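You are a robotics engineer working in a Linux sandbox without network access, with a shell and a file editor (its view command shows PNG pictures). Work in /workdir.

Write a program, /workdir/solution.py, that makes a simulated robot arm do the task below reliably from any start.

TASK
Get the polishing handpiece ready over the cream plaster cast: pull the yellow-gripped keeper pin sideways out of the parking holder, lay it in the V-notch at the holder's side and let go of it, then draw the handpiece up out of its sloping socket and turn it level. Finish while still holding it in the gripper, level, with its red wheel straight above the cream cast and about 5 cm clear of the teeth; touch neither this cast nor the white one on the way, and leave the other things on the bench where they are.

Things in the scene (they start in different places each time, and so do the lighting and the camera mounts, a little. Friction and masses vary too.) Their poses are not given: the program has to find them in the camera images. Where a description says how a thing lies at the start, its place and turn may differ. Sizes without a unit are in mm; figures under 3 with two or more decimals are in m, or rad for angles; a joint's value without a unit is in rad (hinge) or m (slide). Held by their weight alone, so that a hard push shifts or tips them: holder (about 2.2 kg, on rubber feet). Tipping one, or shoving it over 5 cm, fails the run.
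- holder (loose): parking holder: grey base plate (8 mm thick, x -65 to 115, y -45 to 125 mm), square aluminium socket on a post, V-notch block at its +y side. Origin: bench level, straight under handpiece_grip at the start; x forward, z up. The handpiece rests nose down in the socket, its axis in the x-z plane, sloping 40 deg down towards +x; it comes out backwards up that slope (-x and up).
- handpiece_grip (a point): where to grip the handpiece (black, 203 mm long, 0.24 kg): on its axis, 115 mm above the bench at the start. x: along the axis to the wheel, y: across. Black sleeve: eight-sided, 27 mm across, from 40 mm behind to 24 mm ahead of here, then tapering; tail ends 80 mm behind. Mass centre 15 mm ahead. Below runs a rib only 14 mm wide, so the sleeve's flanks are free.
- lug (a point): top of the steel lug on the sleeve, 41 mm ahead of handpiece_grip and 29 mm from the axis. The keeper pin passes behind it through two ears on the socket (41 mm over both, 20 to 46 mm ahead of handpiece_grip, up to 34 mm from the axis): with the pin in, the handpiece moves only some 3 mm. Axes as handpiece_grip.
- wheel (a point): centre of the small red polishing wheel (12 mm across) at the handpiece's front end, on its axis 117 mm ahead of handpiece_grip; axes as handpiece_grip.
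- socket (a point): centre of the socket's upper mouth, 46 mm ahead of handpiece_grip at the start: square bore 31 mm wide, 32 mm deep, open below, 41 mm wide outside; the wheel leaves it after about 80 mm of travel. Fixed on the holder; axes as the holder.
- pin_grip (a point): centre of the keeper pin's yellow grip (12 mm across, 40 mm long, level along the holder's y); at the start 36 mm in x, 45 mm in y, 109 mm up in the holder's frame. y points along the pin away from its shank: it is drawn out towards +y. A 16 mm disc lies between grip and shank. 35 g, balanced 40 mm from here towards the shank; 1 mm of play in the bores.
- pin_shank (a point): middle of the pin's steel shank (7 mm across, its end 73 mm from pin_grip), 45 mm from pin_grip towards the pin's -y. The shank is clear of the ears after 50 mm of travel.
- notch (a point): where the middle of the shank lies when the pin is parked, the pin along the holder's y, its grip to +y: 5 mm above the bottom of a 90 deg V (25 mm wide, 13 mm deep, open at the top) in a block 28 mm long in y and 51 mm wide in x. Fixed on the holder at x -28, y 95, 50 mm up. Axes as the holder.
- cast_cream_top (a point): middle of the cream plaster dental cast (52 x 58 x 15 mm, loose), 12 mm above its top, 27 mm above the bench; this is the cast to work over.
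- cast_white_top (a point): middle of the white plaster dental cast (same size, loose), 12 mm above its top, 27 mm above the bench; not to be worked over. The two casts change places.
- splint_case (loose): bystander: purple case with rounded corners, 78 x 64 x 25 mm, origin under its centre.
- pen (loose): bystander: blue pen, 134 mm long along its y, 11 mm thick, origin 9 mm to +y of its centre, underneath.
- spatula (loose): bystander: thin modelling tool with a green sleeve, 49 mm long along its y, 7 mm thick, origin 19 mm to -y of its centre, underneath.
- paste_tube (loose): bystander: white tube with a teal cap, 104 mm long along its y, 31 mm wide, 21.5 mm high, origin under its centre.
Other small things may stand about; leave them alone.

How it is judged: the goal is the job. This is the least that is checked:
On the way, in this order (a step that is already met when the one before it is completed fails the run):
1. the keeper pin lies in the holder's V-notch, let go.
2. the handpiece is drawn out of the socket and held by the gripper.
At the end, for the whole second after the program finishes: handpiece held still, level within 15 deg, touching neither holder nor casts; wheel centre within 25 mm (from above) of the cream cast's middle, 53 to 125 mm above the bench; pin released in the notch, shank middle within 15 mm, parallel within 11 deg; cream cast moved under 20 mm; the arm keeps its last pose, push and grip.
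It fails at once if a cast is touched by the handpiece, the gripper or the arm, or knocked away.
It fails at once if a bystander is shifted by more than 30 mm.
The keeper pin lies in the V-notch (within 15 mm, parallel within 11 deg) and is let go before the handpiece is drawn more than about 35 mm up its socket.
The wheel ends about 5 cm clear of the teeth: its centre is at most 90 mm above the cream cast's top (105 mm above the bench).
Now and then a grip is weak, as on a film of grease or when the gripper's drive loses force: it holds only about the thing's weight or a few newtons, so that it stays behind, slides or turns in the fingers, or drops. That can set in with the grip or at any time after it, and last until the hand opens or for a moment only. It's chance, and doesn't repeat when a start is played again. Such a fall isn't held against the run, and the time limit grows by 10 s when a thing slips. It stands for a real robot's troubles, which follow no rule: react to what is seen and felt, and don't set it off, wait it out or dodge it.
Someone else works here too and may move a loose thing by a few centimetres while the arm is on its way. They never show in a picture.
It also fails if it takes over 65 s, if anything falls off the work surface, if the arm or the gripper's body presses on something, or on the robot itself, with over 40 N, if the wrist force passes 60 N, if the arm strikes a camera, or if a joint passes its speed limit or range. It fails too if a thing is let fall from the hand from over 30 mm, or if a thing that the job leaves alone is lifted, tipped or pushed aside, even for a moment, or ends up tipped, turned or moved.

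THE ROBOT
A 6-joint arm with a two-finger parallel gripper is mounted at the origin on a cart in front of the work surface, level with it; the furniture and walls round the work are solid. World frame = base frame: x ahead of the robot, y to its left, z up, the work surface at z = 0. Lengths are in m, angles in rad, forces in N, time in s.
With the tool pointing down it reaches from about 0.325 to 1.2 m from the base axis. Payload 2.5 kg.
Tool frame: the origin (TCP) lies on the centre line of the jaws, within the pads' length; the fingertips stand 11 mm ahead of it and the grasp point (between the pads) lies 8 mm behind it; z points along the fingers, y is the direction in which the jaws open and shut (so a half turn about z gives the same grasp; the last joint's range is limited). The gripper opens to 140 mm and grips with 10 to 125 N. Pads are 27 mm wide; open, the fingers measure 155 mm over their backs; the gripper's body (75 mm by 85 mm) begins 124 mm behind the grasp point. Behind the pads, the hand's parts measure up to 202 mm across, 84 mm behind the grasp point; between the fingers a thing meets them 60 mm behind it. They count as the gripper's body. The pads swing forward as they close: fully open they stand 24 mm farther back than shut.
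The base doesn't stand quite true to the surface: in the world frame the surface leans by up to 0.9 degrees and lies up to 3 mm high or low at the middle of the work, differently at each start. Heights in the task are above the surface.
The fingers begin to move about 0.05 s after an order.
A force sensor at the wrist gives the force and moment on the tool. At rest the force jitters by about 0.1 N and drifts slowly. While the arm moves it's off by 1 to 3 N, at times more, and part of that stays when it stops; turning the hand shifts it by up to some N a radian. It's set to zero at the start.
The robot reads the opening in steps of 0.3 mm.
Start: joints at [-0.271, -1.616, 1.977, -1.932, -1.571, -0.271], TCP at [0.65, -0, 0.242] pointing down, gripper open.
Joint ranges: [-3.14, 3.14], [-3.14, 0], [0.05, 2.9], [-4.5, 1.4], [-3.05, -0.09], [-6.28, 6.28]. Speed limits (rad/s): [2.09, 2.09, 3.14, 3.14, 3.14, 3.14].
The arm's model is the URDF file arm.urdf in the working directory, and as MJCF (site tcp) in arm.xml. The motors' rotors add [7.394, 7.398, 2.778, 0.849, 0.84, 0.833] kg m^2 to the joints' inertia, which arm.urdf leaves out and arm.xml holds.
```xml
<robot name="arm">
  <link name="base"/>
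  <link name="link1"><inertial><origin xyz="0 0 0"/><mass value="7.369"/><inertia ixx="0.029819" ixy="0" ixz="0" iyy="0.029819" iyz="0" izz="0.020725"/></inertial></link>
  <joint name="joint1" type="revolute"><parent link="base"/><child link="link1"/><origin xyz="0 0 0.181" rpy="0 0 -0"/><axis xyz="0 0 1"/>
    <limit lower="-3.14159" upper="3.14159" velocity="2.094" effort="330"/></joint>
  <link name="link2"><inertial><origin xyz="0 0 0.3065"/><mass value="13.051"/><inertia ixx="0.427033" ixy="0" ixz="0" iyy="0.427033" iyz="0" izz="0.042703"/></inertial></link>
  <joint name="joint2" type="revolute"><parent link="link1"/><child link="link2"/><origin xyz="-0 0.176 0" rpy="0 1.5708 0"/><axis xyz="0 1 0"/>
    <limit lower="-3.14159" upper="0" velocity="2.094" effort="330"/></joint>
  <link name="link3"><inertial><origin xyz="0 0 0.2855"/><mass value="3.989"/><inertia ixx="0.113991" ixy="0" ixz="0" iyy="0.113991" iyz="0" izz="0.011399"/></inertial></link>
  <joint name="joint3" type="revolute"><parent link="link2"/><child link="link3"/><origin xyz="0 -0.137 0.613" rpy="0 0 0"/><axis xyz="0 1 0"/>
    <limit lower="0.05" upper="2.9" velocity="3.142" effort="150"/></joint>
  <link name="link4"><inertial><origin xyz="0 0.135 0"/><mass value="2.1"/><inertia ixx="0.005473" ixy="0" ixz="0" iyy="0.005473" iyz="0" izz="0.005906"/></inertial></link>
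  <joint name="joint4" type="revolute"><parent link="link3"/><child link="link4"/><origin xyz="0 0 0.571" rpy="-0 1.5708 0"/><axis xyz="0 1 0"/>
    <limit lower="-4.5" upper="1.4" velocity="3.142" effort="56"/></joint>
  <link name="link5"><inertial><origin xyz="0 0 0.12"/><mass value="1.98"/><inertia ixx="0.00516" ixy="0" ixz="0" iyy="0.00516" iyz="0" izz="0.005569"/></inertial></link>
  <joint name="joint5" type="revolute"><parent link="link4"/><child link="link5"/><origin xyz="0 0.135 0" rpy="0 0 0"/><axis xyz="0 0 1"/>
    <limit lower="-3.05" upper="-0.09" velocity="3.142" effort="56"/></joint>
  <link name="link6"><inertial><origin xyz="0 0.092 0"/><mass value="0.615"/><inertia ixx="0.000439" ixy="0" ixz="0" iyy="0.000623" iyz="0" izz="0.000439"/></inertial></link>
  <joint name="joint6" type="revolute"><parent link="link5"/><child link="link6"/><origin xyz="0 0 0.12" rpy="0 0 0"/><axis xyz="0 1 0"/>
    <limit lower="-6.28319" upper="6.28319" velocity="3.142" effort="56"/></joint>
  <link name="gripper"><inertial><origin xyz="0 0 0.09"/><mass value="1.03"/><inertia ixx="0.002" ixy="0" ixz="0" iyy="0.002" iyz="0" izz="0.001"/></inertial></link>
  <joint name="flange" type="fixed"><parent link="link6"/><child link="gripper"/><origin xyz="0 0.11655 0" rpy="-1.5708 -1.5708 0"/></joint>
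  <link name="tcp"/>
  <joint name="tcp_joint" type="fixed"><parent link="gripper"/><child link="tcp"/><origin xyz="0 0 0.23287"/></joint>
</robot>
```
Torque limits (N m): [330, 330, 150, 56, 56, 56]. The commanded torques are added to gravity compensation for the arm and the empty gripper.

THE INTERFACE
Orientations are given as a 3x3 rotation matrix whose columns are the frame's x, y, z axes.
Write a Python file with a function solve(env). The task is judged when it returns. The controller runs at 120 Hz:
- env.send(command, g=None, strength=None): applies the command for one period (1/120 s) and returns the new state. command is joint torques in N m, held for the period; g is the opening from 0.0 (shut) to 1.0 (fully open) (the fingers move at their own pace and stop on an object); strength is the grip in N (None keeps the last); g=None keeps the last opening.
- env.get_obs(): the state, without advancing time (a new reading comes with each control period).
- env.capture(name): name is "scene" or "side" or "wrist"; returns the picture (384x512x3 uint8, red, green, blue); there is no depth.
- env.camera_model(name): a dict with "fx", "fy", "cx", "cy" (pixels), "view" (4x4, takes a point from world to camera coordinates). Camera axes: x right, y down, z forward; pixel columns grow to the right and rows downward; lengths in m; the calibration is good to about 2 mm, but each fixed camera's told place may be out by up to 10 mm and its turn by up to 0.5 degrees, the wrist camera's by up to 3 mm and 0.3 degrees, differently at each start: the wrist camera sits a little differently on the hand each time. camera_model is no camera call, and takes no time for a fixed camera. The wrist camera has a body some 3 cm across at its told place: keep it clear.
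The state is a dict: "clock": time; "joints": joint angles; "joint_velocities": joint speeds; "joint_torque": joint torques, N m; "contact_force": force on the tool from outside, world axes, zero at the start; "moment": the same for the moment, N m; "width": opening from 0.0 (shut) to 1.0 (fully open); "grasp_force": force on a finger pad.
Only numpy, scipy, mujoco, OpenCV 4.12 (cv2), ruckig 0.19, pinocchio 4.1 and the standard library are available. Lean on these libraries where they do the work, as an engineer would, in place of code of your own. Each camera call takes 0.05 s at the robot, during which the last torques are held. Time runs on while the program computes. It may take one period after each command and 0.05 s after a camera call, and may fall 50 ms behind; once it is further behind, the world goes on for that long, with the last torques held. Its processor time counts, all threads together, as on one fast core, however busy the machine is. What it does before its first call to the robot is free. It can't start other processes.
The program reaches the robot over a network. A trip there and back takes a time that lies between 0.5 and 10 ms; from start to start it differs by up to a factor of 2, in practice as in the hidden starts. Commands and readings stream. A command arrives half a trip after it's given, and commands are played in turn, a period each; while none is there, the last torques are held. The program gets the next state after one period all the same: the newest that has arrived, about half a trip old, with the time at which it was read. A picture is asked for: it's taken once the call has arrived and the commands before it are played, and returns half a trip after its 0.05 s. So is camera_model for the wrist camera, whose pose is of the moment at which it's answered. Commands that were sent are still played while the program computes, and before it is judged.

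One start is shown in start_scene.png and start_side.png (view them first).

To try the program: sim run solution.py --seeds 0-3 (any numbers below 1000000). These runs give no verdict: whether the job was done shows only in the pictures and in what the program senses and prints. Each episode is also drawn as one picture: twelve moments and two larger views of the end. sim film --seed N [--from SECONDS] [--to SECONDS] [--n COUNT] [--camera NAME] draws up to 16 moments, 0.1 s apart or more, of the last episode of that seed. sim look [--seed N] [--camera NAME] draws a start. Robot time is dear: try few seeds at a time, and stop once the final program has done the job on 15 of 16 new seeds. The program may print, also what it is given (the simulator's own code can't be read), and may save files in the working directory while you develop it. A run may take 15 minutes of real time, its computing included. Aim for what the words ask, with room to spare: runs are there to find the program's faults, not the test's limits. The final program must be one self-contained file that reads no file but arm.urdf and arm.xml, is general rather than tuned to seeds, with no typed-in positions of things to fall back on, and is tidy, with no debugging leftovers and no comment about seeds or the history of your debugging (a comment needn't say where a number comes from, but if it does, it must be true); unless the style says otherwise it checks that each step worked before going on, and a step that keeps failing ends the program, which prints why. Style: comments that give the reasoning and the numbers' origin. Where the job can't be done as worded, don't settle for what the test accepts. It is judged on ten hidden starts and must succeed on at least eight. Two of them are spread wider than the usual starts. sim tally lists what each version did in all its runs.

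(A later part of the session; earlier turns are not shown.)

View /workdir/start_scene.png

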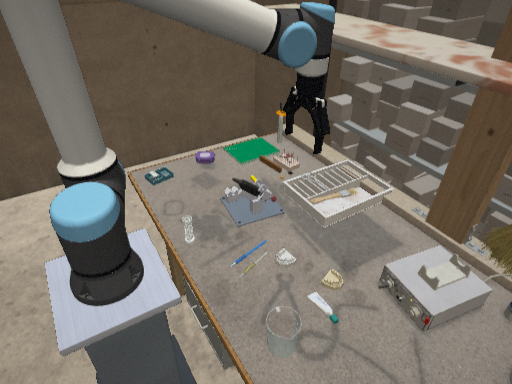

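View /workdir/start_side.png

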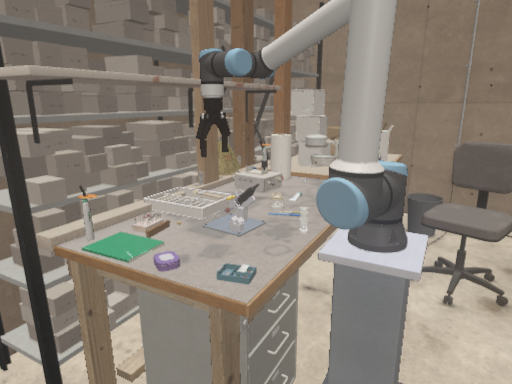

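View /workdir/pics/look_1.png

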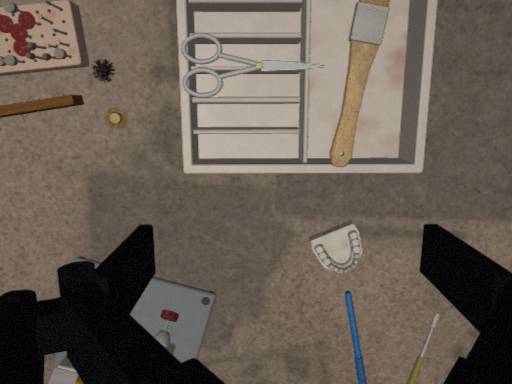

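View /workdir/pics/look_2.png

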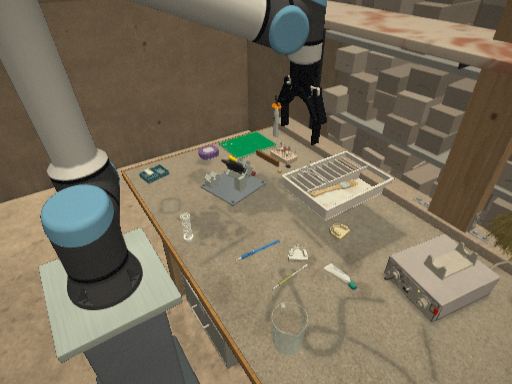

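```bash
cd /workdir; for s in 2 3 4 5 6 7 8 9 10 11 12 13; do sim look --seed $s >/dev/null; done; ls pics; python - <<E
import cv2,numpy as np
ims=[cv2.resize(cv2.imread(f'pics/look_{i}.png')[110:350,120:440],None,fx=1.5,fy=1.5,interpolation=cv2.INTER_CUBIC) for i in range(3,15)]
cv2.imwrite('m.png',np.vstack([np.hstack(ims[i:i+4]) for i in (0,4,8)]))
E
```

View /workdir/m.png

```text
look_1.png
look_10.png
look_11.png
look_12.png
look_13.png
look_14.png
look_2.png
look_3.png
look_4.png
look_5.png
look_6.png
look_7.png
look_8.png
look_9.png
```

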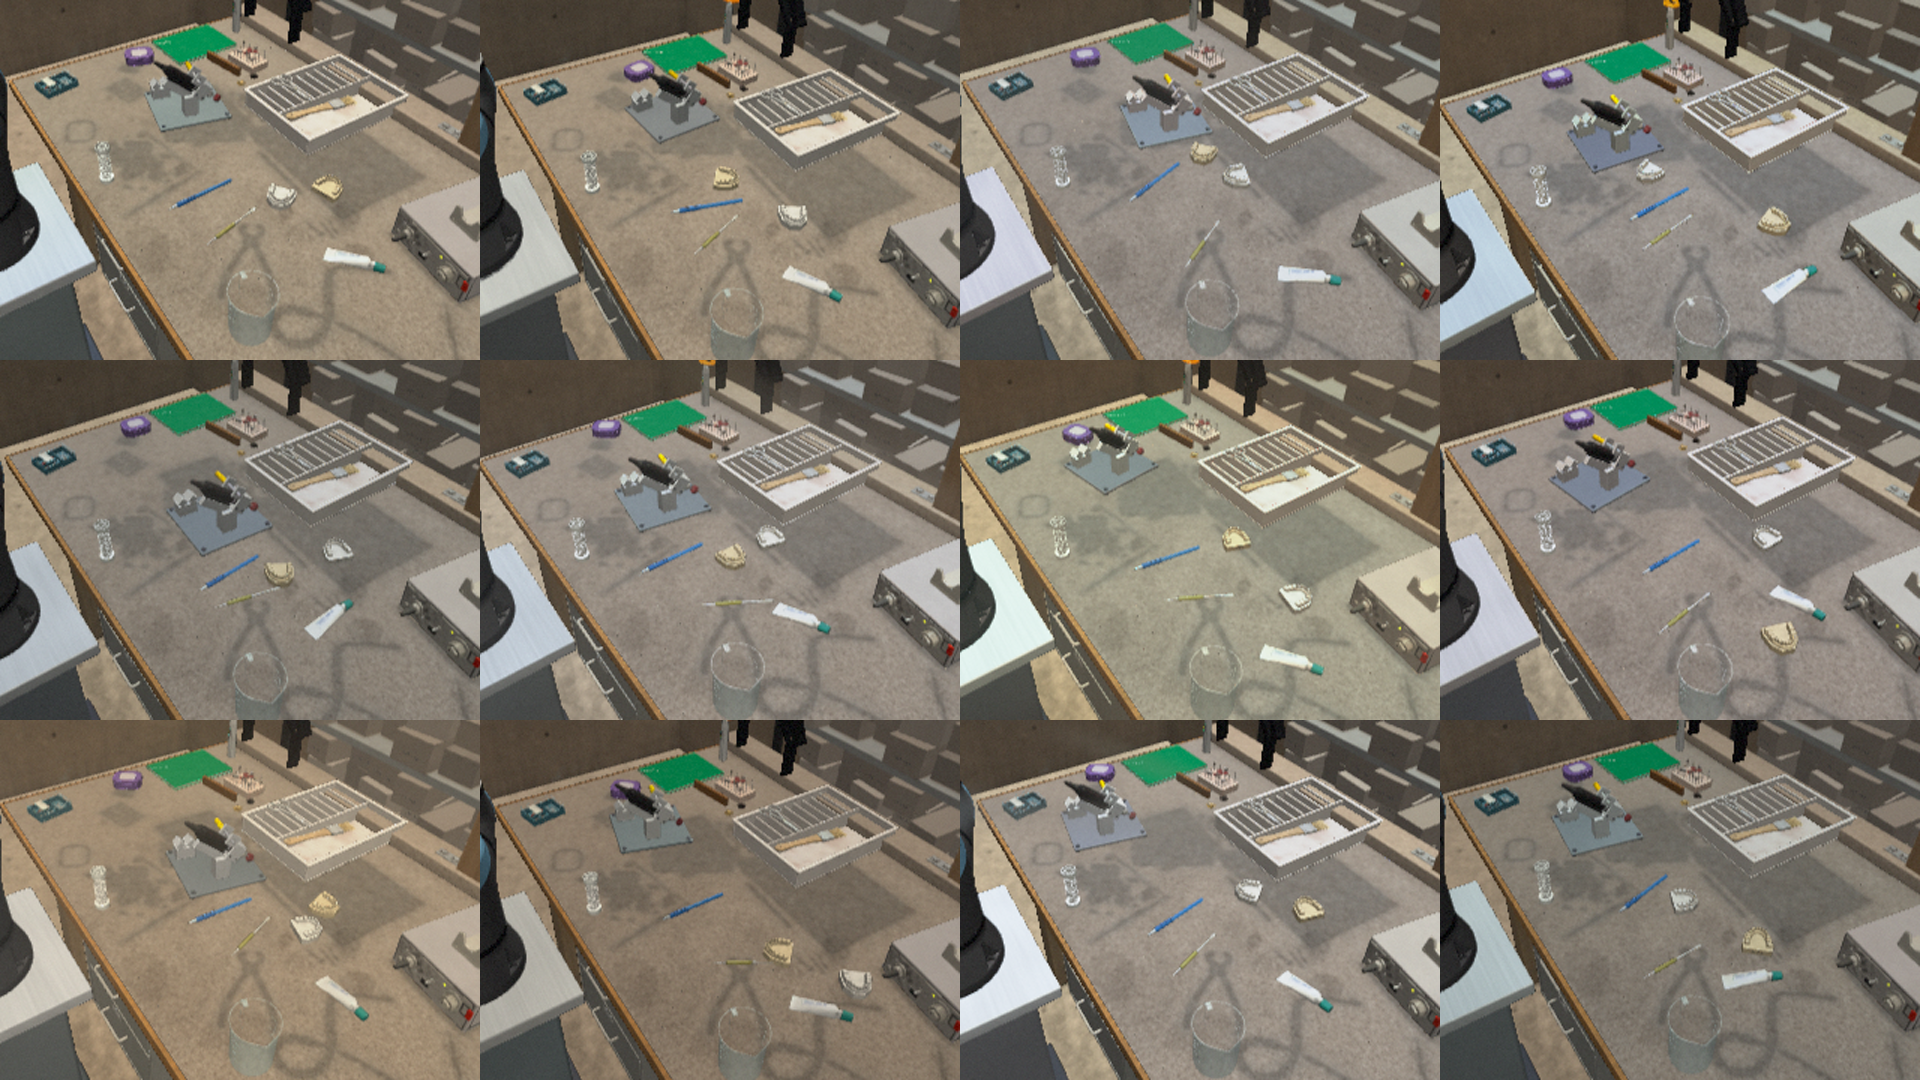

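```bash
mkdir -p /workdir/dev/data; cd /workdir; cat > dev/explore.py <<'E'
import numpy as np, mujoco, cv2, pickle, time
from scipy.spatial.transform import Rotation as Rot
DT=1/120
class Arm:
    def __init__(s,env):
        s.env=env; s.m=mujoco.MjModel.from_xml_path('arm.xml'); s.d=mujoco.MjData(s.m)
        s.o=env.get_obs(); s.q=np.array(s.o['joints']); s.I=np.zeros(6); s.g=1.; s.log=[]
    def fk(s,q):
        s.d.qpos[:]=q; mujoco.mj_kinematics(s.m,s.d); return s.d.site_xpos[0].copy(), s.d.site_xmat[0].reshape(3,3).copy()
    def ik(s,p,R,q):
        q=q.copy(); J=np.zeros((6,6))
        for i in range(30):
            a,B=s.fk(q); e=np.r_[p-a,Rot.from_matrix(R@B.T).as_rotvec()]
            if abs(e).max()<1e-6: break
            mujoco.mj_comPos(s.m,s.d); mujoco.mj_jacSite(s.m,s.d,J[:3],J[3:],0); q+=np.linalg.solve(J,e)
        return q
    def step(s,q,v,a):
        o=s.o; s.d.qpos[:]=q; s.d.qvel[:]=v; s.m.opt.gravity[:]=0; mujoco.mj_forward(s.m,s.d)
        M=np.zeros((6,6)); mujoco.mj_fullM(s.m,M,s.d.qM) if hasattr(s.d,'qM') else mujoco.mj_fullM(s.m,s.d,M)
        e=q-v*DT*1-o['joints']; w=22
        s.I+=e*DT
        tau=M@(a+w*w*e+1.7*w*(v-o['joint_velocities'])+w**3*.2*s.I)+s.d.qfrc_bias
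        s.o=s.env.send(tau,s.g); s.q=q
        s.log.append(np.r_[s.o['clock'],q,v,s.o['joints'],s.o['joint_velocities'],tau,s.o['contact_force'],s.o['width'],s.o['joint_torque'],M@a+s.d.qfrc_bias])
    def move(s,p,R,T):
        q0=s.q.copy(); q1=s.ik(np.array(p),R,q0); n=int(T/DT)
        for i in range(1,n+1):
            t=i/n; s.step(q0+(q1-q0)*(10*t**3-15*t**4+6*t**5),(q1-q0)*(30*t*t-60*t**3+30*t**4)/T,(q1-q0)*(60*t-180*t*t+120*t**3)/T/T)
        s.wait(.3)
    def wait(s,T):
        for i in range(int(T/DT)): s.step(s.q,np.zeros(6),np.zeros(6))
def solve(env):
    a=Arm(env); out=[]
    p,R=a.fk(a.q); print(p,R,a.o)
    def shot(n):
        im=env.capture(n); c=env.camera_model(n); a.wait(.02); out.append((n,im,c,a.fk(a.o['joints'])))
        return c
    for n in ('scene','side','wrist'): c=shot(n); print(n,c,np.linalg.inv(c['view']))
    T=np.eye(4);T[:3,:3]=R;T[:3,3]=p; print('handeye',np.linalg.inv(T)@np.linalg.inv(c['view']))
    for p in ([.55,-.2,.25],[.45,.1,.25],[.45,.1,.18],[.5,.2,.18]):
        a.move(p,R,1.5); shot('wrist')
    R2=Rot.from_euler('z',90,degrees=True).as_matrix()@R
    a.move([.55,.05,.2],R2,2); shot('wrist');shot('scene');shot('side')
    a.g=0; a.wait(1.5); shot('wrist')
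    pickle.dump((out,np.array(a.log)),open(f'dev/data/e{int(time.time()*10)%1000000}.pkl','wb'))
E
sim run dev/explore.py --seeds 0; ls dev/data; python -c "import mujoco; print(mujoco.__version__)"
```

```text
seed 0: stopped at 0.05 s: the program stopped with an error, or used up its computing time (0.05 s)
  peaks (forces smoothed over 0.04 s; joint_speed as a share of its limit): {'wrist_N': 0.02, 'joint_speed': 0.0}
  printed:
    Traceback (most recent call last):
      File "/workdir/dev/explore.py", line 38, in solve
        for n in ('scene','side','wrist'): c=shot(n); print(n,c,np.linalg.inv(c['view']))
                                             ~~~~^^^
      File "/workdir/dev/explore.py", line 36, in shot
        im=env.capture(n); c=env.camera_model(n); a.wait(.02); out.append((n,im,c,a.fk(a.o['joints'])))
                                                  ~~~~~~^^^^^
      File "/workdir/dev/explore.py", line 31, in wait
        for i in range(int(T/DT)): s.step(s.q,np.zeros(6),np.zeros(6))
                                   ~~~~~~^^^^^^^^^^^^^^^^^^^^^^^^^^^^^
      File "/workdir/dev/explore.py", line 19, in step
        M=np.zeros((6,6)); mujoco.mj_fullM(s.m,M,s.d.qM) if hasattr(s.d,'qM') else mujoco.mj_fullM(s.m,s.d,M)
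                           ~~~~~~~~~~~~~~~^^^^^^^^^^^^^^
    TypeError: mj_fullM(): incompatible function arguments. The following argument types are supported:
        1. (m: mujoco._structs.MjModel, d: mujoco._structs.MjData, dst: typing.Annotated[numpy.typing.NDArray[numpy.float64], "[m, n]", "flags.writeable", "flags.c_contiguous"]) -> None
    
    Invoked with: <mujoco._structs.MjModel object at 0x7f041443de30>, array([[0., 0., 0., 0., 0., 0.],
           [0., 0., 0., 0., 0., 0.],
           [0., 0., 0., 0., 0., 0.],
           [0., 0., 0., 0., 0., 0.],
           [0., 0., 0., 0., 0., 0.],
           [0., 0., 0., 0., 0., 0.]]), array([ 1.03414930e+01,  1.32001666e+01, -1.14421402e+00,  5.77350557e+00,
            1.74518939e+00,  2.64376908e-01,  9.63420171e-01,  4.01102816e-01,
            2.23728107e-01,  4.69830083e-02,  8.97156150e-01,  1.15646641e-07,
            6.30500694e-07,  6.02900965e-07,  1.68574662e-01,  8.34623000e-01,
           -1.98138810e-08,  6.74724372e-08,  1.33604872e-07, -6.72853978e-08,
           -1.62299792e-03])
    [6.49436715e-01 1.45015185e-04 2.41337417e-01] [[ 9.99998823e-01  3.20461794e-05 -1.53385717e-03]
     [ 3.26905219e-05 -9.99999911e-01  4.20056659e-04]
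     [-1.53384358e-03 -4.20106308e-04 -9.99998735e-01]] {'clock': 0.0, 'joints': array([-0.27101218, -1.61594463,  1.97833526, -1.93160299, -1.57079869,
           -0.27104087]), 'joint_velocities': array([ 1.29624731e-03, -7.50718577e-04, -2.61639933e-03, -1.08570567e-03,
           -2.15752537e-03, -8.44429162e-05]), 'joint_torque': array([-4.05242499e-01, -4.00210050e+01, -4.47094158e+01, -4.27105814e+00,
           -1.99962435e-02,  2.66388482e-03]), 'contact_force': array([0., 0., 0.]), 'moment': array([-5.91533104e-05, -8.32305976e-04,  5.03470541e-04]), 'grasp_force': 0.0, 'width': 0.9997714285714285}
1 run
3.10.0
```

```bash
cd /workdir; sed -i 's/mujoco.mj_fullM(s.m,M,s.d.qM) if hasattr(s.d,.qM.) else //' dev/explore.py; sim run dev/explore.py --seeds 0; ls dev/data; python - <<E
import pickle,glob,cv2,numpy as np
out,log=pickle.load(open(sorted(glob.glob('dev/data/e*'))[-1],'rb'))
ims=[o[1][...,::-1] for o in out[2:]]
cv2.imwrite('m.png',np.vstack([np.hstack(ims[i:i+3]) for i in (0,3,6)]))
np.set_printoptions(precision=3,suppress=True,linewidth=200)
for r in log[::25]: print('%.2f'%r[0],(r[1:7]-r[13:19])*1e3,r[25:31]-r[41:47],r[31:35])
E
```

View /workdir/m.png

```text
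seed 0: ran (13.06 s)
  peaks (forces smoothed over 0.04 s; joint_speed as a share of its limit): {'wrist_N': 1.41, 'joint_speed': 0.55}
  printed:
    [6.49436715e-01 1.45015185e-04 2.41337417e-01] [[ 9.99998823e-01  3.20461794e-05 -1.53385717e-03]
     [ 3.26905219e-05 -9.99999911e-01  4.20056659e-04]
     [-1.53384358e-03 -4.20106308e-04 -9.99998735e-01]] {'clock': 0.0, 'joints': array([-0.27101218, -1.61594463,  1.97833526, -1.93160299, -1.57079869,
           -0.27104087]), 'joint_velocities': array([ 1.29624731e-03, -7.50718577e-04, -2.61639933e-03, -1.08570567e-03,
           -2.15752537e-03, -8.44429162e-05]), 'joint_torque': array([-4.05242499e-01, -4.00210050e+01, -4.47094158e+01, -4.27105814e+00,
           -1.99962435e-02,  2.66388482e-03]), 'contact_force': array([0., 0., 0.]), 'moment': array([-5.91533104e-05, -8.32305976e-04,  5.03470541e-04]), 'grasp_force': 0.0, 'width': 0.9997714285714285}
    scene {'fx': 345.3027591037528, 'fy': 345.3027591037528, 'cx': 256.4417349018078, 'cy': 194.8777330924969, 'view': array([[ 0.83255929, -0.55285985, -0.03451112, -0.39035986],
           [-0.3522986 , -0.48039414, -0.80318564,  0.22375026],
           [ 0.42747016,  0.68085788, -0.59472835,  0.96583589],
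           [ 0.        ,  0.        ,  0.        ,  1.        ]])} [[ 0.83255929 -0.3522986   0.42747016 -0.00904139]
     [-0.55285985 -0.48039414  0.68085788 -0.76592296]
     [-0.03451112 -0.80318564 -0.59472835  0.74065123]
     [ 0.          0.          0.          1.        ]]
    side {'fx': 351.4672881194816, 'fy': 351.4672881194816, 'cx': 260.25290270681234, 'cy': 193.86234194445126, 'view': array([[-0.87439001, -0.48492676, -0.01697466,  0.38939159],
           [-0.11596238,  0.24280976, -0.96311793,  0.145018  ],
           [ 0.47116327, -0.84017228, -0.26854369,  1.20597585],
           [ 0.        ,  0.        ,  0.        ,  1.        ]])} [[-0.87439001 -0.11596238  0.47116327 -0.21091478]
     [-0.48492676  0.24280976 -0.84017228  1.1668421 ]
     [-0.01697466 -0.96311793 -0.26854369  0.47013643]
     [ 0.          0.          0.          1.        ]]
    wrist {'fx': 400.4610317048732, 'fy': 400.4610317048732, 'cx': 258.9526435261322, 'cy': 193.69611219419582, 'view': array([[-7.39740022e-04, -9.99998775e-01, -1.37908297e-03,
             1.63680016e-02],
           [-9.76851283e-01,  4.27604302e-04,  2.13919117e-01,
             6.07144054e-01],
           [-2.13918265e-01,  1.50540350e-03, -9.76850403e-01,
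             5.99467599e-01],
           [ 0.00000000e+00,  0.00000000e+00,  0.00000000e+00,
             1.00000000e+00]])} [[-7.39740022e-04 -9.76851283e-01 -2.13918265e-01  7.21338625e-01]
     [-9.99998775e-01  4.27604302e-04  1.50540350e-03  1.52059235e-02]
     [-1.37908297e-03  2.13919117e-01 -9.76850403e-01  4.55733018e-01]
     [ 0.00000000e+00  0.00000000e+00  0.00000000e+00  1.00000000e+00]]
    handeye [[-7.70314336e-04 -9.77178238e-01 -2.12419628e-01  7.15734683e-02]
     [ 9.99999242e-01 -5.48777386e-04 -1.10187761e-03 -1.51486717e-02]
     [ 9.60159737e-04 -2.12420316e-01  9.77177920e-01 -2.14499291e-01]
     [ 0.00000000e+00  0.00000000e+00  0.00000000e+00  1.00000000e+00]]
seed 0 drawn, picture: /workdir/pics/film_2_0.png
1 run
e155983.pkl
0.06 [-0.009 -0.021  0.026 -0.006  0.033 -0.028] [-0.492  0.606  0.617  0.082  0.064  0.003] [0.094 0.062 0.16  1.   ]
0.38 [ 0.262  0.088 -0.103 -0.009 -0.057  0.246] [-0.037 -0.373 -0.696 -0.092 -0.05  -0.054] [-0.184  1.269  0.688  1.   ]
0.58 [ 0.17   0.024 -0.019  0.021 -0.035  0.12 ] [-1.044 -1.979 -0.479 -0.129 -0.005 -0.209] [-0.973  1.234 -0.887  1.   ]
0.79 [-0.288 -0.082  0.026  0.004  0.011 -0.354] [-2.289 -1.677 -0.143 -0.023 -0.05  -0.211] [-0.138  0.949 -0.741  1.   ]
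1.00 [-0.449 -0.194  0.149  0.015  0.027 -0.503] [-3.744 -2.068  0.071 -0.013 -0.064 -0.297] [ 0.238  0.212 -0.932  1.   ]
1.21 [-0.458 -0.117  0.09   0.024 -0.006 -0.444] [-2.139  0.233  0.69   0.011  0.113 -0.267] [ 0.347  0.16  -0.32   1.   ]
1.42 [-0.151 -0.079  0.017  0.02  -0.062 -0.109] [-0.684  0.379  0.587  0.016 -0.127 -0.135] [-0.848 -0.42  -0.653  1.   ]
1.62 [ 0.26   0.045 -0.138 -0.059  0.017  0.267] [-0.312 -0.164 -0.67  -0.03  -0.045 -0.087] [-0.186  0.022  0.215  1.   ]
1.83 [ 0.445  0.153 -0.108 -0.033 -0.019  0.523] [ 0.405 -0.177  0.132  0.08   0.011 -0.003] [ 0.154  0.102 -0.521  1.   ]
2.09 [-0.01   0.247  0.036 -0.058 -0.043  0.045] [-0.354  2.118  0.536  0.045 -0.029 -0.06 ] [ 0.246 -0.169 -0.234  1.   ]
2.30 [-0.354  0.108 -0.208 -0.096 -0.041 -0.358] [ 0.201 -0.528  0.217 -0.009 -0.015  0.068] [-0.038 -0.584  0.159  1.   ]
2.51 [ 0.01   0.095  0.058 -0.011 -0.017 -0.027] [ 3.303 -1.92   0.253  0.01  -0.107  0.205] [-0.488 -1.992 -0.851  1.   ]
2.72 [ 0.423 -0.199  0.126  0.066 -0.064  0.486] [ 3.57  -1.482  0.63   0.042  0.007  0.276] [ 1.09   1.245 -1.079  1.   ]
2.92 [ 0.574 -0.303  0.182  0.107  0.049  0.612] [ 3.252 -0.299  0.698  0.055  0.074  0.331] [ 1.419  0.345 -0.287  1.   ]
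3.13 [ 0.485 -0.267  0.17   0.102  0.064  0.452] [ 3.531 -1.186  0.157  0.129  0.061  0.188] [-0.621  1.12  -0.014  1.   ]
3.34 [ 0.105 -0.081  0.052  0.023 -0.039 -0.007] [ 1.022 -1.169  0.082  0.022 -0.031  0.17 ] [-0.556  0.511 -0.371  1.   ]
3.55 [-0.513  0.219 -0.136 -0.125  0.059 -0.573] [ 0.58  -0.046 -0.038 -0.153 -0.007  0.018] [-0.226  0.286 -0.149  1.   ]
3.76 [-0.447  0.207 -0.165 -0.058  0.005 -0.438] [ 0.27   0.573 -0.278 -0.102  0.004 -0.044] [-0.184  0.082 -0.307  1.   ]
4.02 [-0.077  0.051 -0.134 -0.042  0.075 -0.087] [-0.159  0.274  0.081  0.008 -0.039  0.03 ] [-0.492  0.396 -0.025  1.   ]
4.22 [-0.029 -0.049 -0.085  0.16  -0.052 -0.006] [-0.305  0.823 -0.248  0.041 -0.088 -0.065] [ 0.268 -0.231  0.514  1.   ]
4.43 [-0.021  0.014  0.027 -0.051 -0.038 -0.005] [ 0.042  0.013  0.088 -0.075 -0.051 -0.059] [-0.248  0.286  0.304  1.   ]
4.64 [ 0.039  0.013  0.046 -0.167 -0.006 -0.036] [ 0.03   0.573  0.434 -0.118 -0.05  -0.044] [ 0.609 -0.016 -0.226  1.   ]
4.85 [ 0.022  0.04   0.123 -0.212 -0.028  0.021] [ 0.459 -1.224 -0.052 -0.266  0.003  0.017] [ 0.07  -0.481 -0.627  1.   ]
5.06 [-0.021  0.05   0.122 -0.128  0.02   0.026] [-0.404 -0.14   0.199 -0.128 -0.068 -0.013] [ 0.126 -0.211 -0.61   1.   ]
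5.27 [ 0.013 -0.019  0.012  0.062  0.011 -0.029] [-0.261 -0.683 -0.228 -0.131 -0.064 -0.023] [ 0.112 -0.154 -0.116  1.   ]
5.47 [ 0.037 -0.039 -0.128  0.173 -0.006  0.017] [ 0.117 -0.596 -0.37  -0.051  0.07  -0.073] [-0.028  0.067 -0.058  1.   ]
5.68 [ 0.056 -0.028 -0.077  0.15  -0.006  0.02 ] [ 0.693  1.394  0.945  0.109 -0.021  0.   ] [ 0.236 -0.001  0.361  1.   ]
5.95 [-0.129 -0.163  0.07   0.022  0.028 -0.192] [-0.175 -0.606  0.189  0.007 -0.008  0.017] [ 0.251 -0.239 -0.074  1.   ]
6.16 [-0.142 -0.13   0.045  0.003 -0.047 -0.16 ] [ 0.773  0.558  0.004 -0.058 -0.004  0.06 ] [-0.537 -0.284  0.14   1.   ]
6.37 [ 0.1    0.068 -0.136 -0.076 -0.063  0.158] [ 1.099  0.479 -0.809 -0.099  0.031  0.146] [-0.541 -0.592 -0.09   1.   ]
6.58 [ 0.273  0.21  -0.06  -0.023  0.055  0.231] [ 0.927  0.503 -0.224 -0.086 -0.043  0.141] [-0.589 -0.248 -0.049  1.   ]
6.78 [ 0.217  0.198 -0.079 -0.038 -0.052  0.326] [ 0.966  0.492 -0.912 -0.127 -0.021  0.159] [-0.34   0.088 -0.022  1.   ]
6.99 [ 0.147  0.114 -0.087 -0.068  0.012  0.092] [ 0.66   1.591  0.003  0.003 -0.015  0.098] [0.476 0.369 0.234 1.   ]
7.20 [-0.178 -0.112  0.032  0.065  0.02  -0.125] [-0.777 -0.739 -0.625 -0.026 -0.044 -0.029] [ 0.108  0.671 -0.051  1.   ]
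7.41 [-0.278 -0.213  0.13   0.107 -0.063 -0.318] [ 0.025  0.43   0.831  0.002 -0.028  0.041] [ 0.119 -0.088  0.063  1.   ]
7.62 [-0.144 -0.055  0.039 -0.041  0.017 -0.079] [ 0.145  0.678 -0.199 -0.014  0.061 -0.014] [ 0.056  0.072 -0.     1.   ]
7.88 [ 0.059 -0.043  0.018 -0.056  0.068  0.697] [-0.407 -0.116 -0.251 -0.118  0.017 -0.008] [-0.124  0.777 -0.022  1.   ]
8.08 [0.113 0.004 0.023 0.035 0.018 0.329] [-0.563  0.263  0.288  0.038  0.03  -0.339] [-0.834  0.959  0.188  1.   ]
8.29 [-0.107 -0.013 -0.052  0.041  0.022 -0.506] [-0.546 -0.842  0.23   0.089 -0.04  -0.673] [-1.779  0.631 -0.477  1.   ]
8.50 [-0.141 -0.017  0.018  0.062 -0.008 -1.04 ] [-0.72  -0.14   0.216  0.051  0.033 -0.944] [-4.417  0.148  0.023  1.   ]
8.71 [-0.131 -0.018 -0.005  0.03  -0.016 -1.179] [-1.19  -1.104 -1.046 -0.076 -0.077 -1.012] [-6.79  -2.589  0.732  1.   ]
8.92 [-0.158  0.041 -0.048  0.051  0.036 -0.918] [-1.043  0.911 -0.045 -0.048  0.077 -0.949] [-9.059 -3.474  0.869  1.   ]
9.12 [-0.061  0.05  -0.047 -0.028 -0.025 -0.446] [-0.289 -0.823 -0.373 -0.036  0.051 -0.721] [-9.384 -5.507  0.582  1.   ]
9.33 [-0.007  0.029  0.005 -0.039 -0.026  0.17 ] [-1.25  -0.097 -0.067  0.067 -0.103 -0.417] [-9.567 -6.601 -0.251  1.   ]
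9.54 [ 0.174  0.005  0.026 -0.014  0.007  0.954] [ 0.733 -0.065 -0.075 -0.003  0.062 -0.058] [-10.079  -7.227  -0.453   1.   ]
9.75 [ 0.204 -0.008  0.051  0.023  0.009  1.435] [ 0.193  0.306  0.25   0.001 -0.045  0.107] [-10.418  -7.254  -0.162   1.   ]
9.96 [ 0.02  -0.021 -0.013  0.007  0.049  0.438] [-0.654 -0.312 -0.379 -0.034 -0.02   0.033] [-10.209  -7.126   0.113   1.   ]
10.32 [ 0.026 -0.005  0.024 -0.003 -0.006  0.083] [ 0.126  0.038 -0.512 -0.091  0.028  0.002] [-10.338  -7.246  -0.198   0.87 ]
10.53 [-0.013  0.001  0.02  -0.065  0.148  0.083] [ 0.14  -0.285 -0.28   0.016  0.053 -0.017] [-10.342  -6.866  -0.292   0.498]
10.73 [-0.002  0.053  0.024 -0.05   0.015  0.053] [-0.392  0.386 -0.334 -0.059  0.029 -0.043] [-10.299  -6.98   -0.303   0.125]
10.94 [-0.08  -0.013 -0.004  0.011  0.021  0.03 ] [-0.779  1.003  0.527  0.087  0.025 -0.014] [-10.019  -7.011   0.305   0.   ]
11.15 [ 0.02  -0.015 -0.004  0.047 -0.032 -0.002] [ 1.002 -2.218 -0.211 -0.011 -0.048 -0.044] [-10.257  -6.892  -0.294   0.   ]
11.36 [ 0.003  0.024  0.055  0.048  0.002 -0.011] [ 0.419 -0.399  0.068 -0.021 -0.079  0.017] [-10.337  -6.921   0.074   0.   ]
11.57 [ 0.003  0.011 -0.031  0.01  -0.023  0.012] [-0.492  0.271 -0.067  0.03   0.094  0.033] [-10.33   -6.74   -0.017   0.   ]
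```

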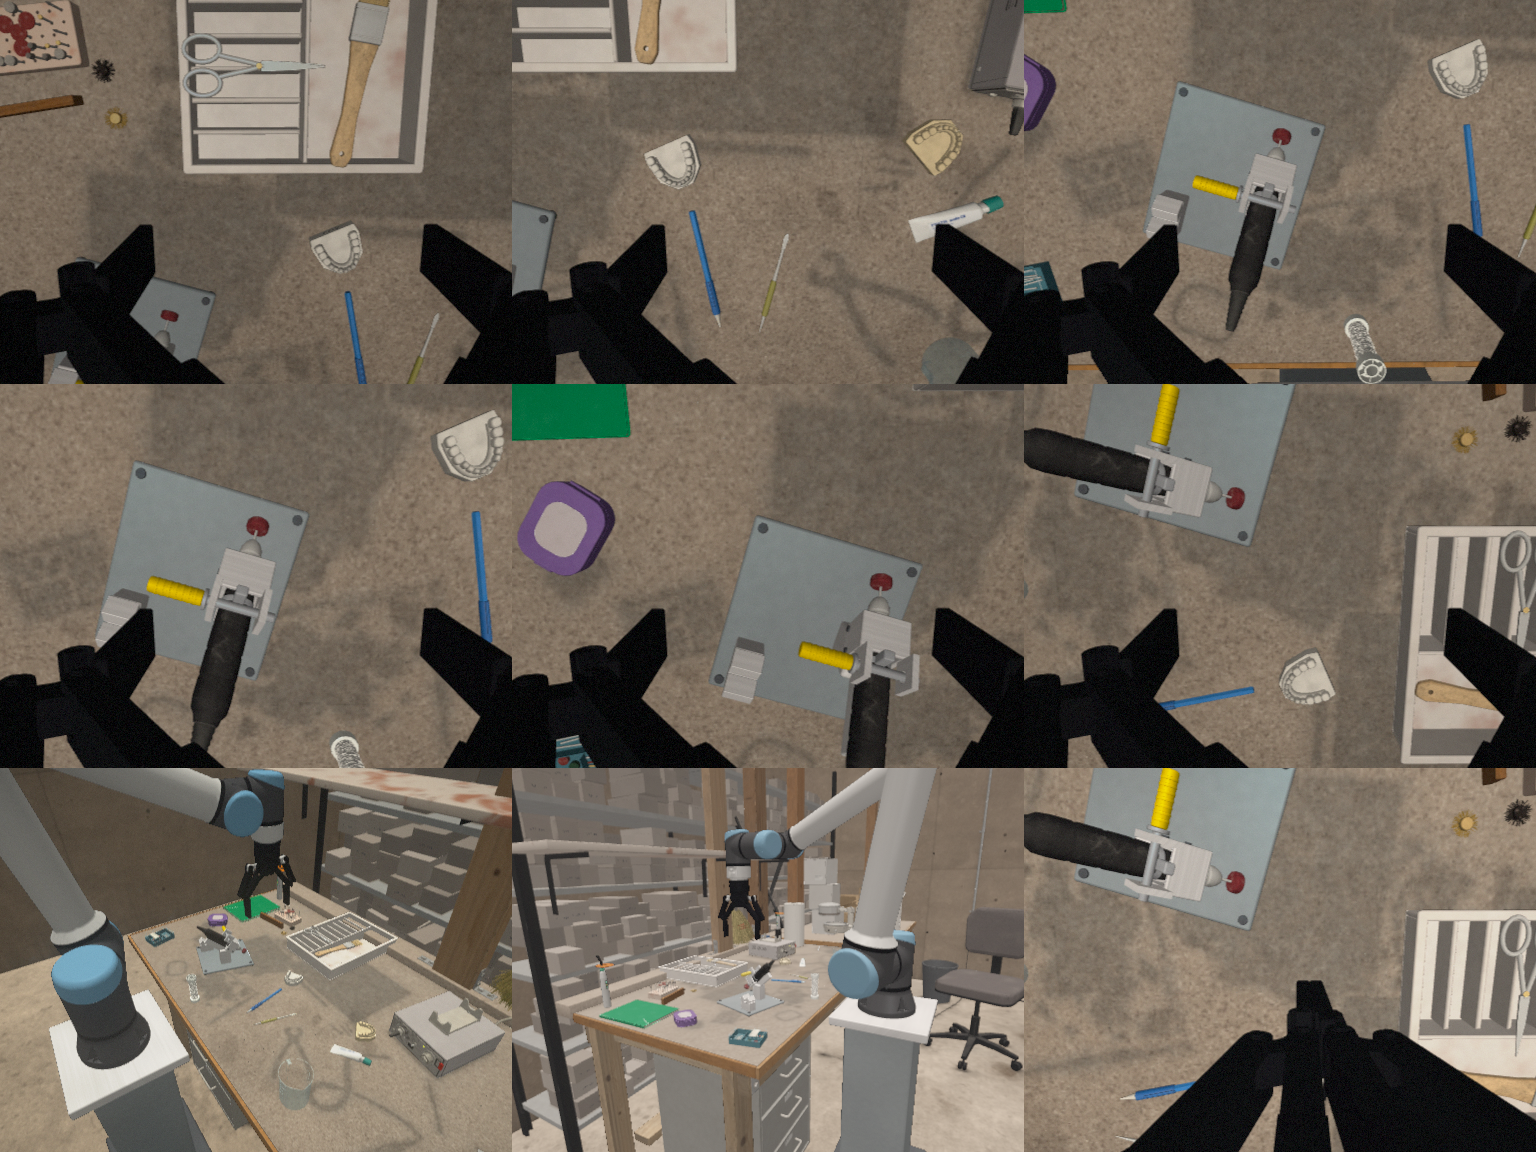

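```bash
cd /workdir; python - <<E
import pickle,glob,cv2,numpy as np
out,log=pickle.load(open(sorted(glob.glob('dev/data/e*'))[-1],'rb'))
f=lambda im,x,y,w=300,s=3:cv2.resize(im[y:y+w,x:x+w,::-1],None,fx=s,fy=s,interpolation=cv2.INTER_CUBIC)
a=np.hstack([f(out[5][1],60,60),f(out[6][1],160,84)])
b=np.hstack([f(out[8][1],175,140,100,9),f(out[9][1],190,170,100,9)])
cv2.imwrite('m.png',np.vstack([a,b]))
for o in out[2:]:
  if o[0]=='wrist':
    T=np.eye(4);T[:3,3],T[:3,:3]=o[3]; H=np.linalg.inv(T)@np.linalg.inv(o[2]['view']); print(H[:3,3],H[:3,2])
E
```

View /workdir/m.png

```text
[ 0.07169485 -0.01519004 -0.21456865] [-0.21212196 -0.00144889  0.97724213]
[ 0.07165212 -0.01517565 -0.21439837] [-0.21250458 -0.00136365  0.97715912]
[ 0.07168257 -0.01521484 -0.21448503] [-0.21235709 -0.00136974  0.97719117]
[ 0.07165361 -0.01522971 -0.21435432] [-0.21266422 -0.00141387  0.97712432]
[ 0.07162859 -0.01517485 -0.21445082] [-0.21245952 -0.00129131  0.97716901]
[ 0.07166223 -0.01518684 -0.21443654] [-0.2125228  -0.00132906  0.9771552 ]
[ 0.07163826 -0.01522478 -0.21445827] [-0.21249241 -0.00122599  0.97716195]
```

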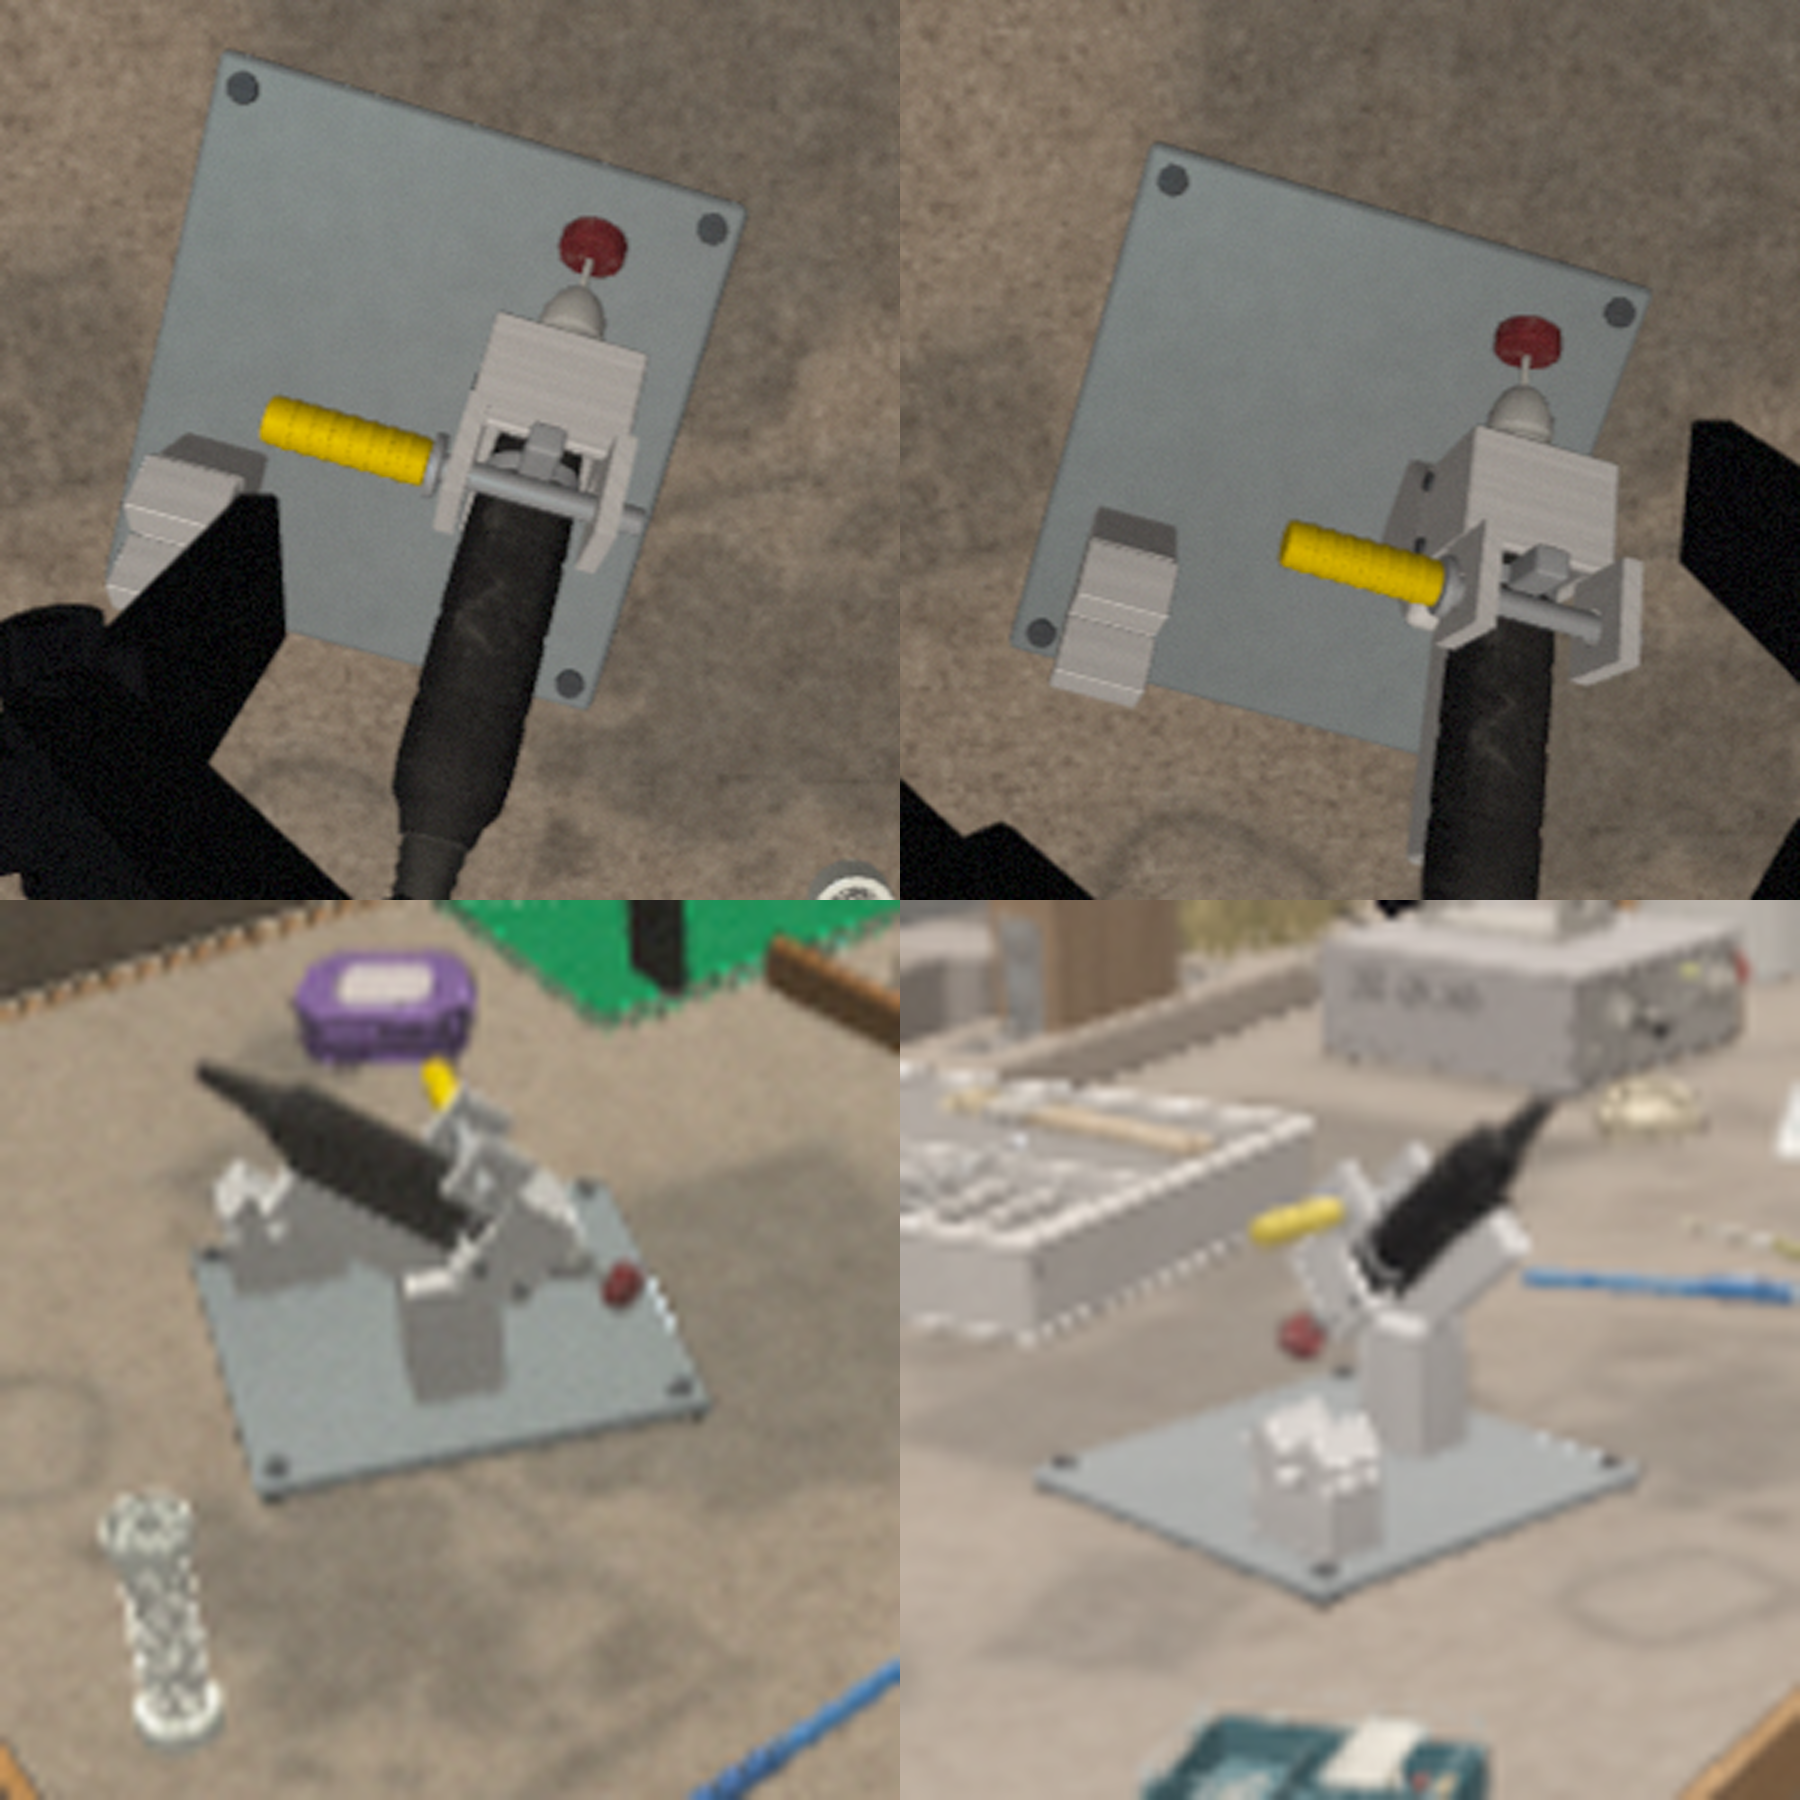

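```bash
cd /workdir; cat > dev/geo.py <<E
import pickle,glob,cv2,numpy as np
out,log=pickle.load(open(sorted(glob.glob('dev/data/e*'))[-1],'rb'))
def proj(c,P):
    X=P@c['view'][:3,:3].T+c['view'][:3,3]; return np.stack([c['fx']*X[...,0]/X[...,2]+c['cx'],c['fy']*X[...,1]/X[...,2]+c['cy']],-1)
xs=np.arange(.95,.2,-.001); ys=np.arange(.6,-.7,-.001)
P=np.stack([*np.meshgrid(xs,ys,indexing='ij'),np.zeros((len(xs),len(ys)))],-1)
r=[]
for i in (0,1):
    uv=proj(out[i][2],P).astype('f4'); im=cv2.remap(out[i][1][...,::-1].copy(),uv[...,0],uv[...,1],1)
    for k in range(50,750,100): cv2.line(im,(0,k),(1300,k),(255,255,0)); cv2.putText(im,'%.1f'%(.95-k/1e3),(0,k),0,.5,(0,0,255))
    for k in range(0,1300,100): cv2.line(im,(k,0),(k,750),(255,255,0)); cv2.putText(im,'%.1f'%(.6-k/1e3),(k,15),0,.5,(0,0,255))
    r.append(im)
cv2.imwrite('m.png',np.vstack(r))
for i in (4,5,6,7):
    im=out[i][1]; c=out[i][2]; g=cv2.cvtColor(im,cv2.COLOR_RGB2GRAY)
    bg=cv2.morphologyEx(g,cv2.MORPH_CLOSE,cv2.getStructuringElement(2,(17,17)))
    m=(g<.68*bg).astype('u1'); n,l,st,ce=cv2.connectedComponentsWithStats(m)
    T=np.linalg.inv(c['view'])
    for k in range(1,n):
        x,y,w,h,a=st[k]
        if 40<a<130 and abs(w-h)<3 and a>.65*w*h:
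            d=T[:3,:3]@[(ce[k][0]-c['cx'])/c['fx'],(ce[k][1]-c['cy'])/c['fy'],1]; print(i,ce[k].round(1),a,(T[:3,3]+d*(.008-T[2,3])/d[2]).round(4),g[int(ce[k][1]),int(ce[k][0])],bg[int(ce[k][1]),int(ce[k][0])])
E
python dev/geo.py
```

View /workdir/m.png

```text
4 [159.   91.7] 63 [0.5373 0.2263 0.008 ] 74 138
4 [291.1 131.2] 54 [0.4939 0.0796 0.008 ] 72 132
4 [250.6 261.4] 50 [0.3379 0.1261 0.008 ] 69 128
4 [347.4 370.5] 84 [0.1881 0.0019 0.008 ] 101 207
5 [140.6  88.9] 90 [0.5377 0.2263 0.008 ] 74 137
5 [297. 136.] 79 [0.4939 0.0793 0.008 ] 74 131
5 [249.5 287.4] 68 [0.3375 0.1256 0.008 ] 69 128
6 [250.7 143.6] 80 [0.5366 0.2238 0.008 ] 74 132
6 [399.4 187.7] 79 [0.4934 0.0777 0.008 ] 68 120
6 [206.7 294.5] 72 [0.3795 0.2706 0.008 ] 66 120
7 [ 59.2 104.7] 81 [0.3363 0.1234 0.008 ] 64 125
7 [218.3 151.6] 70 [0.4929 0.0768 0.008 ] 74 129
```

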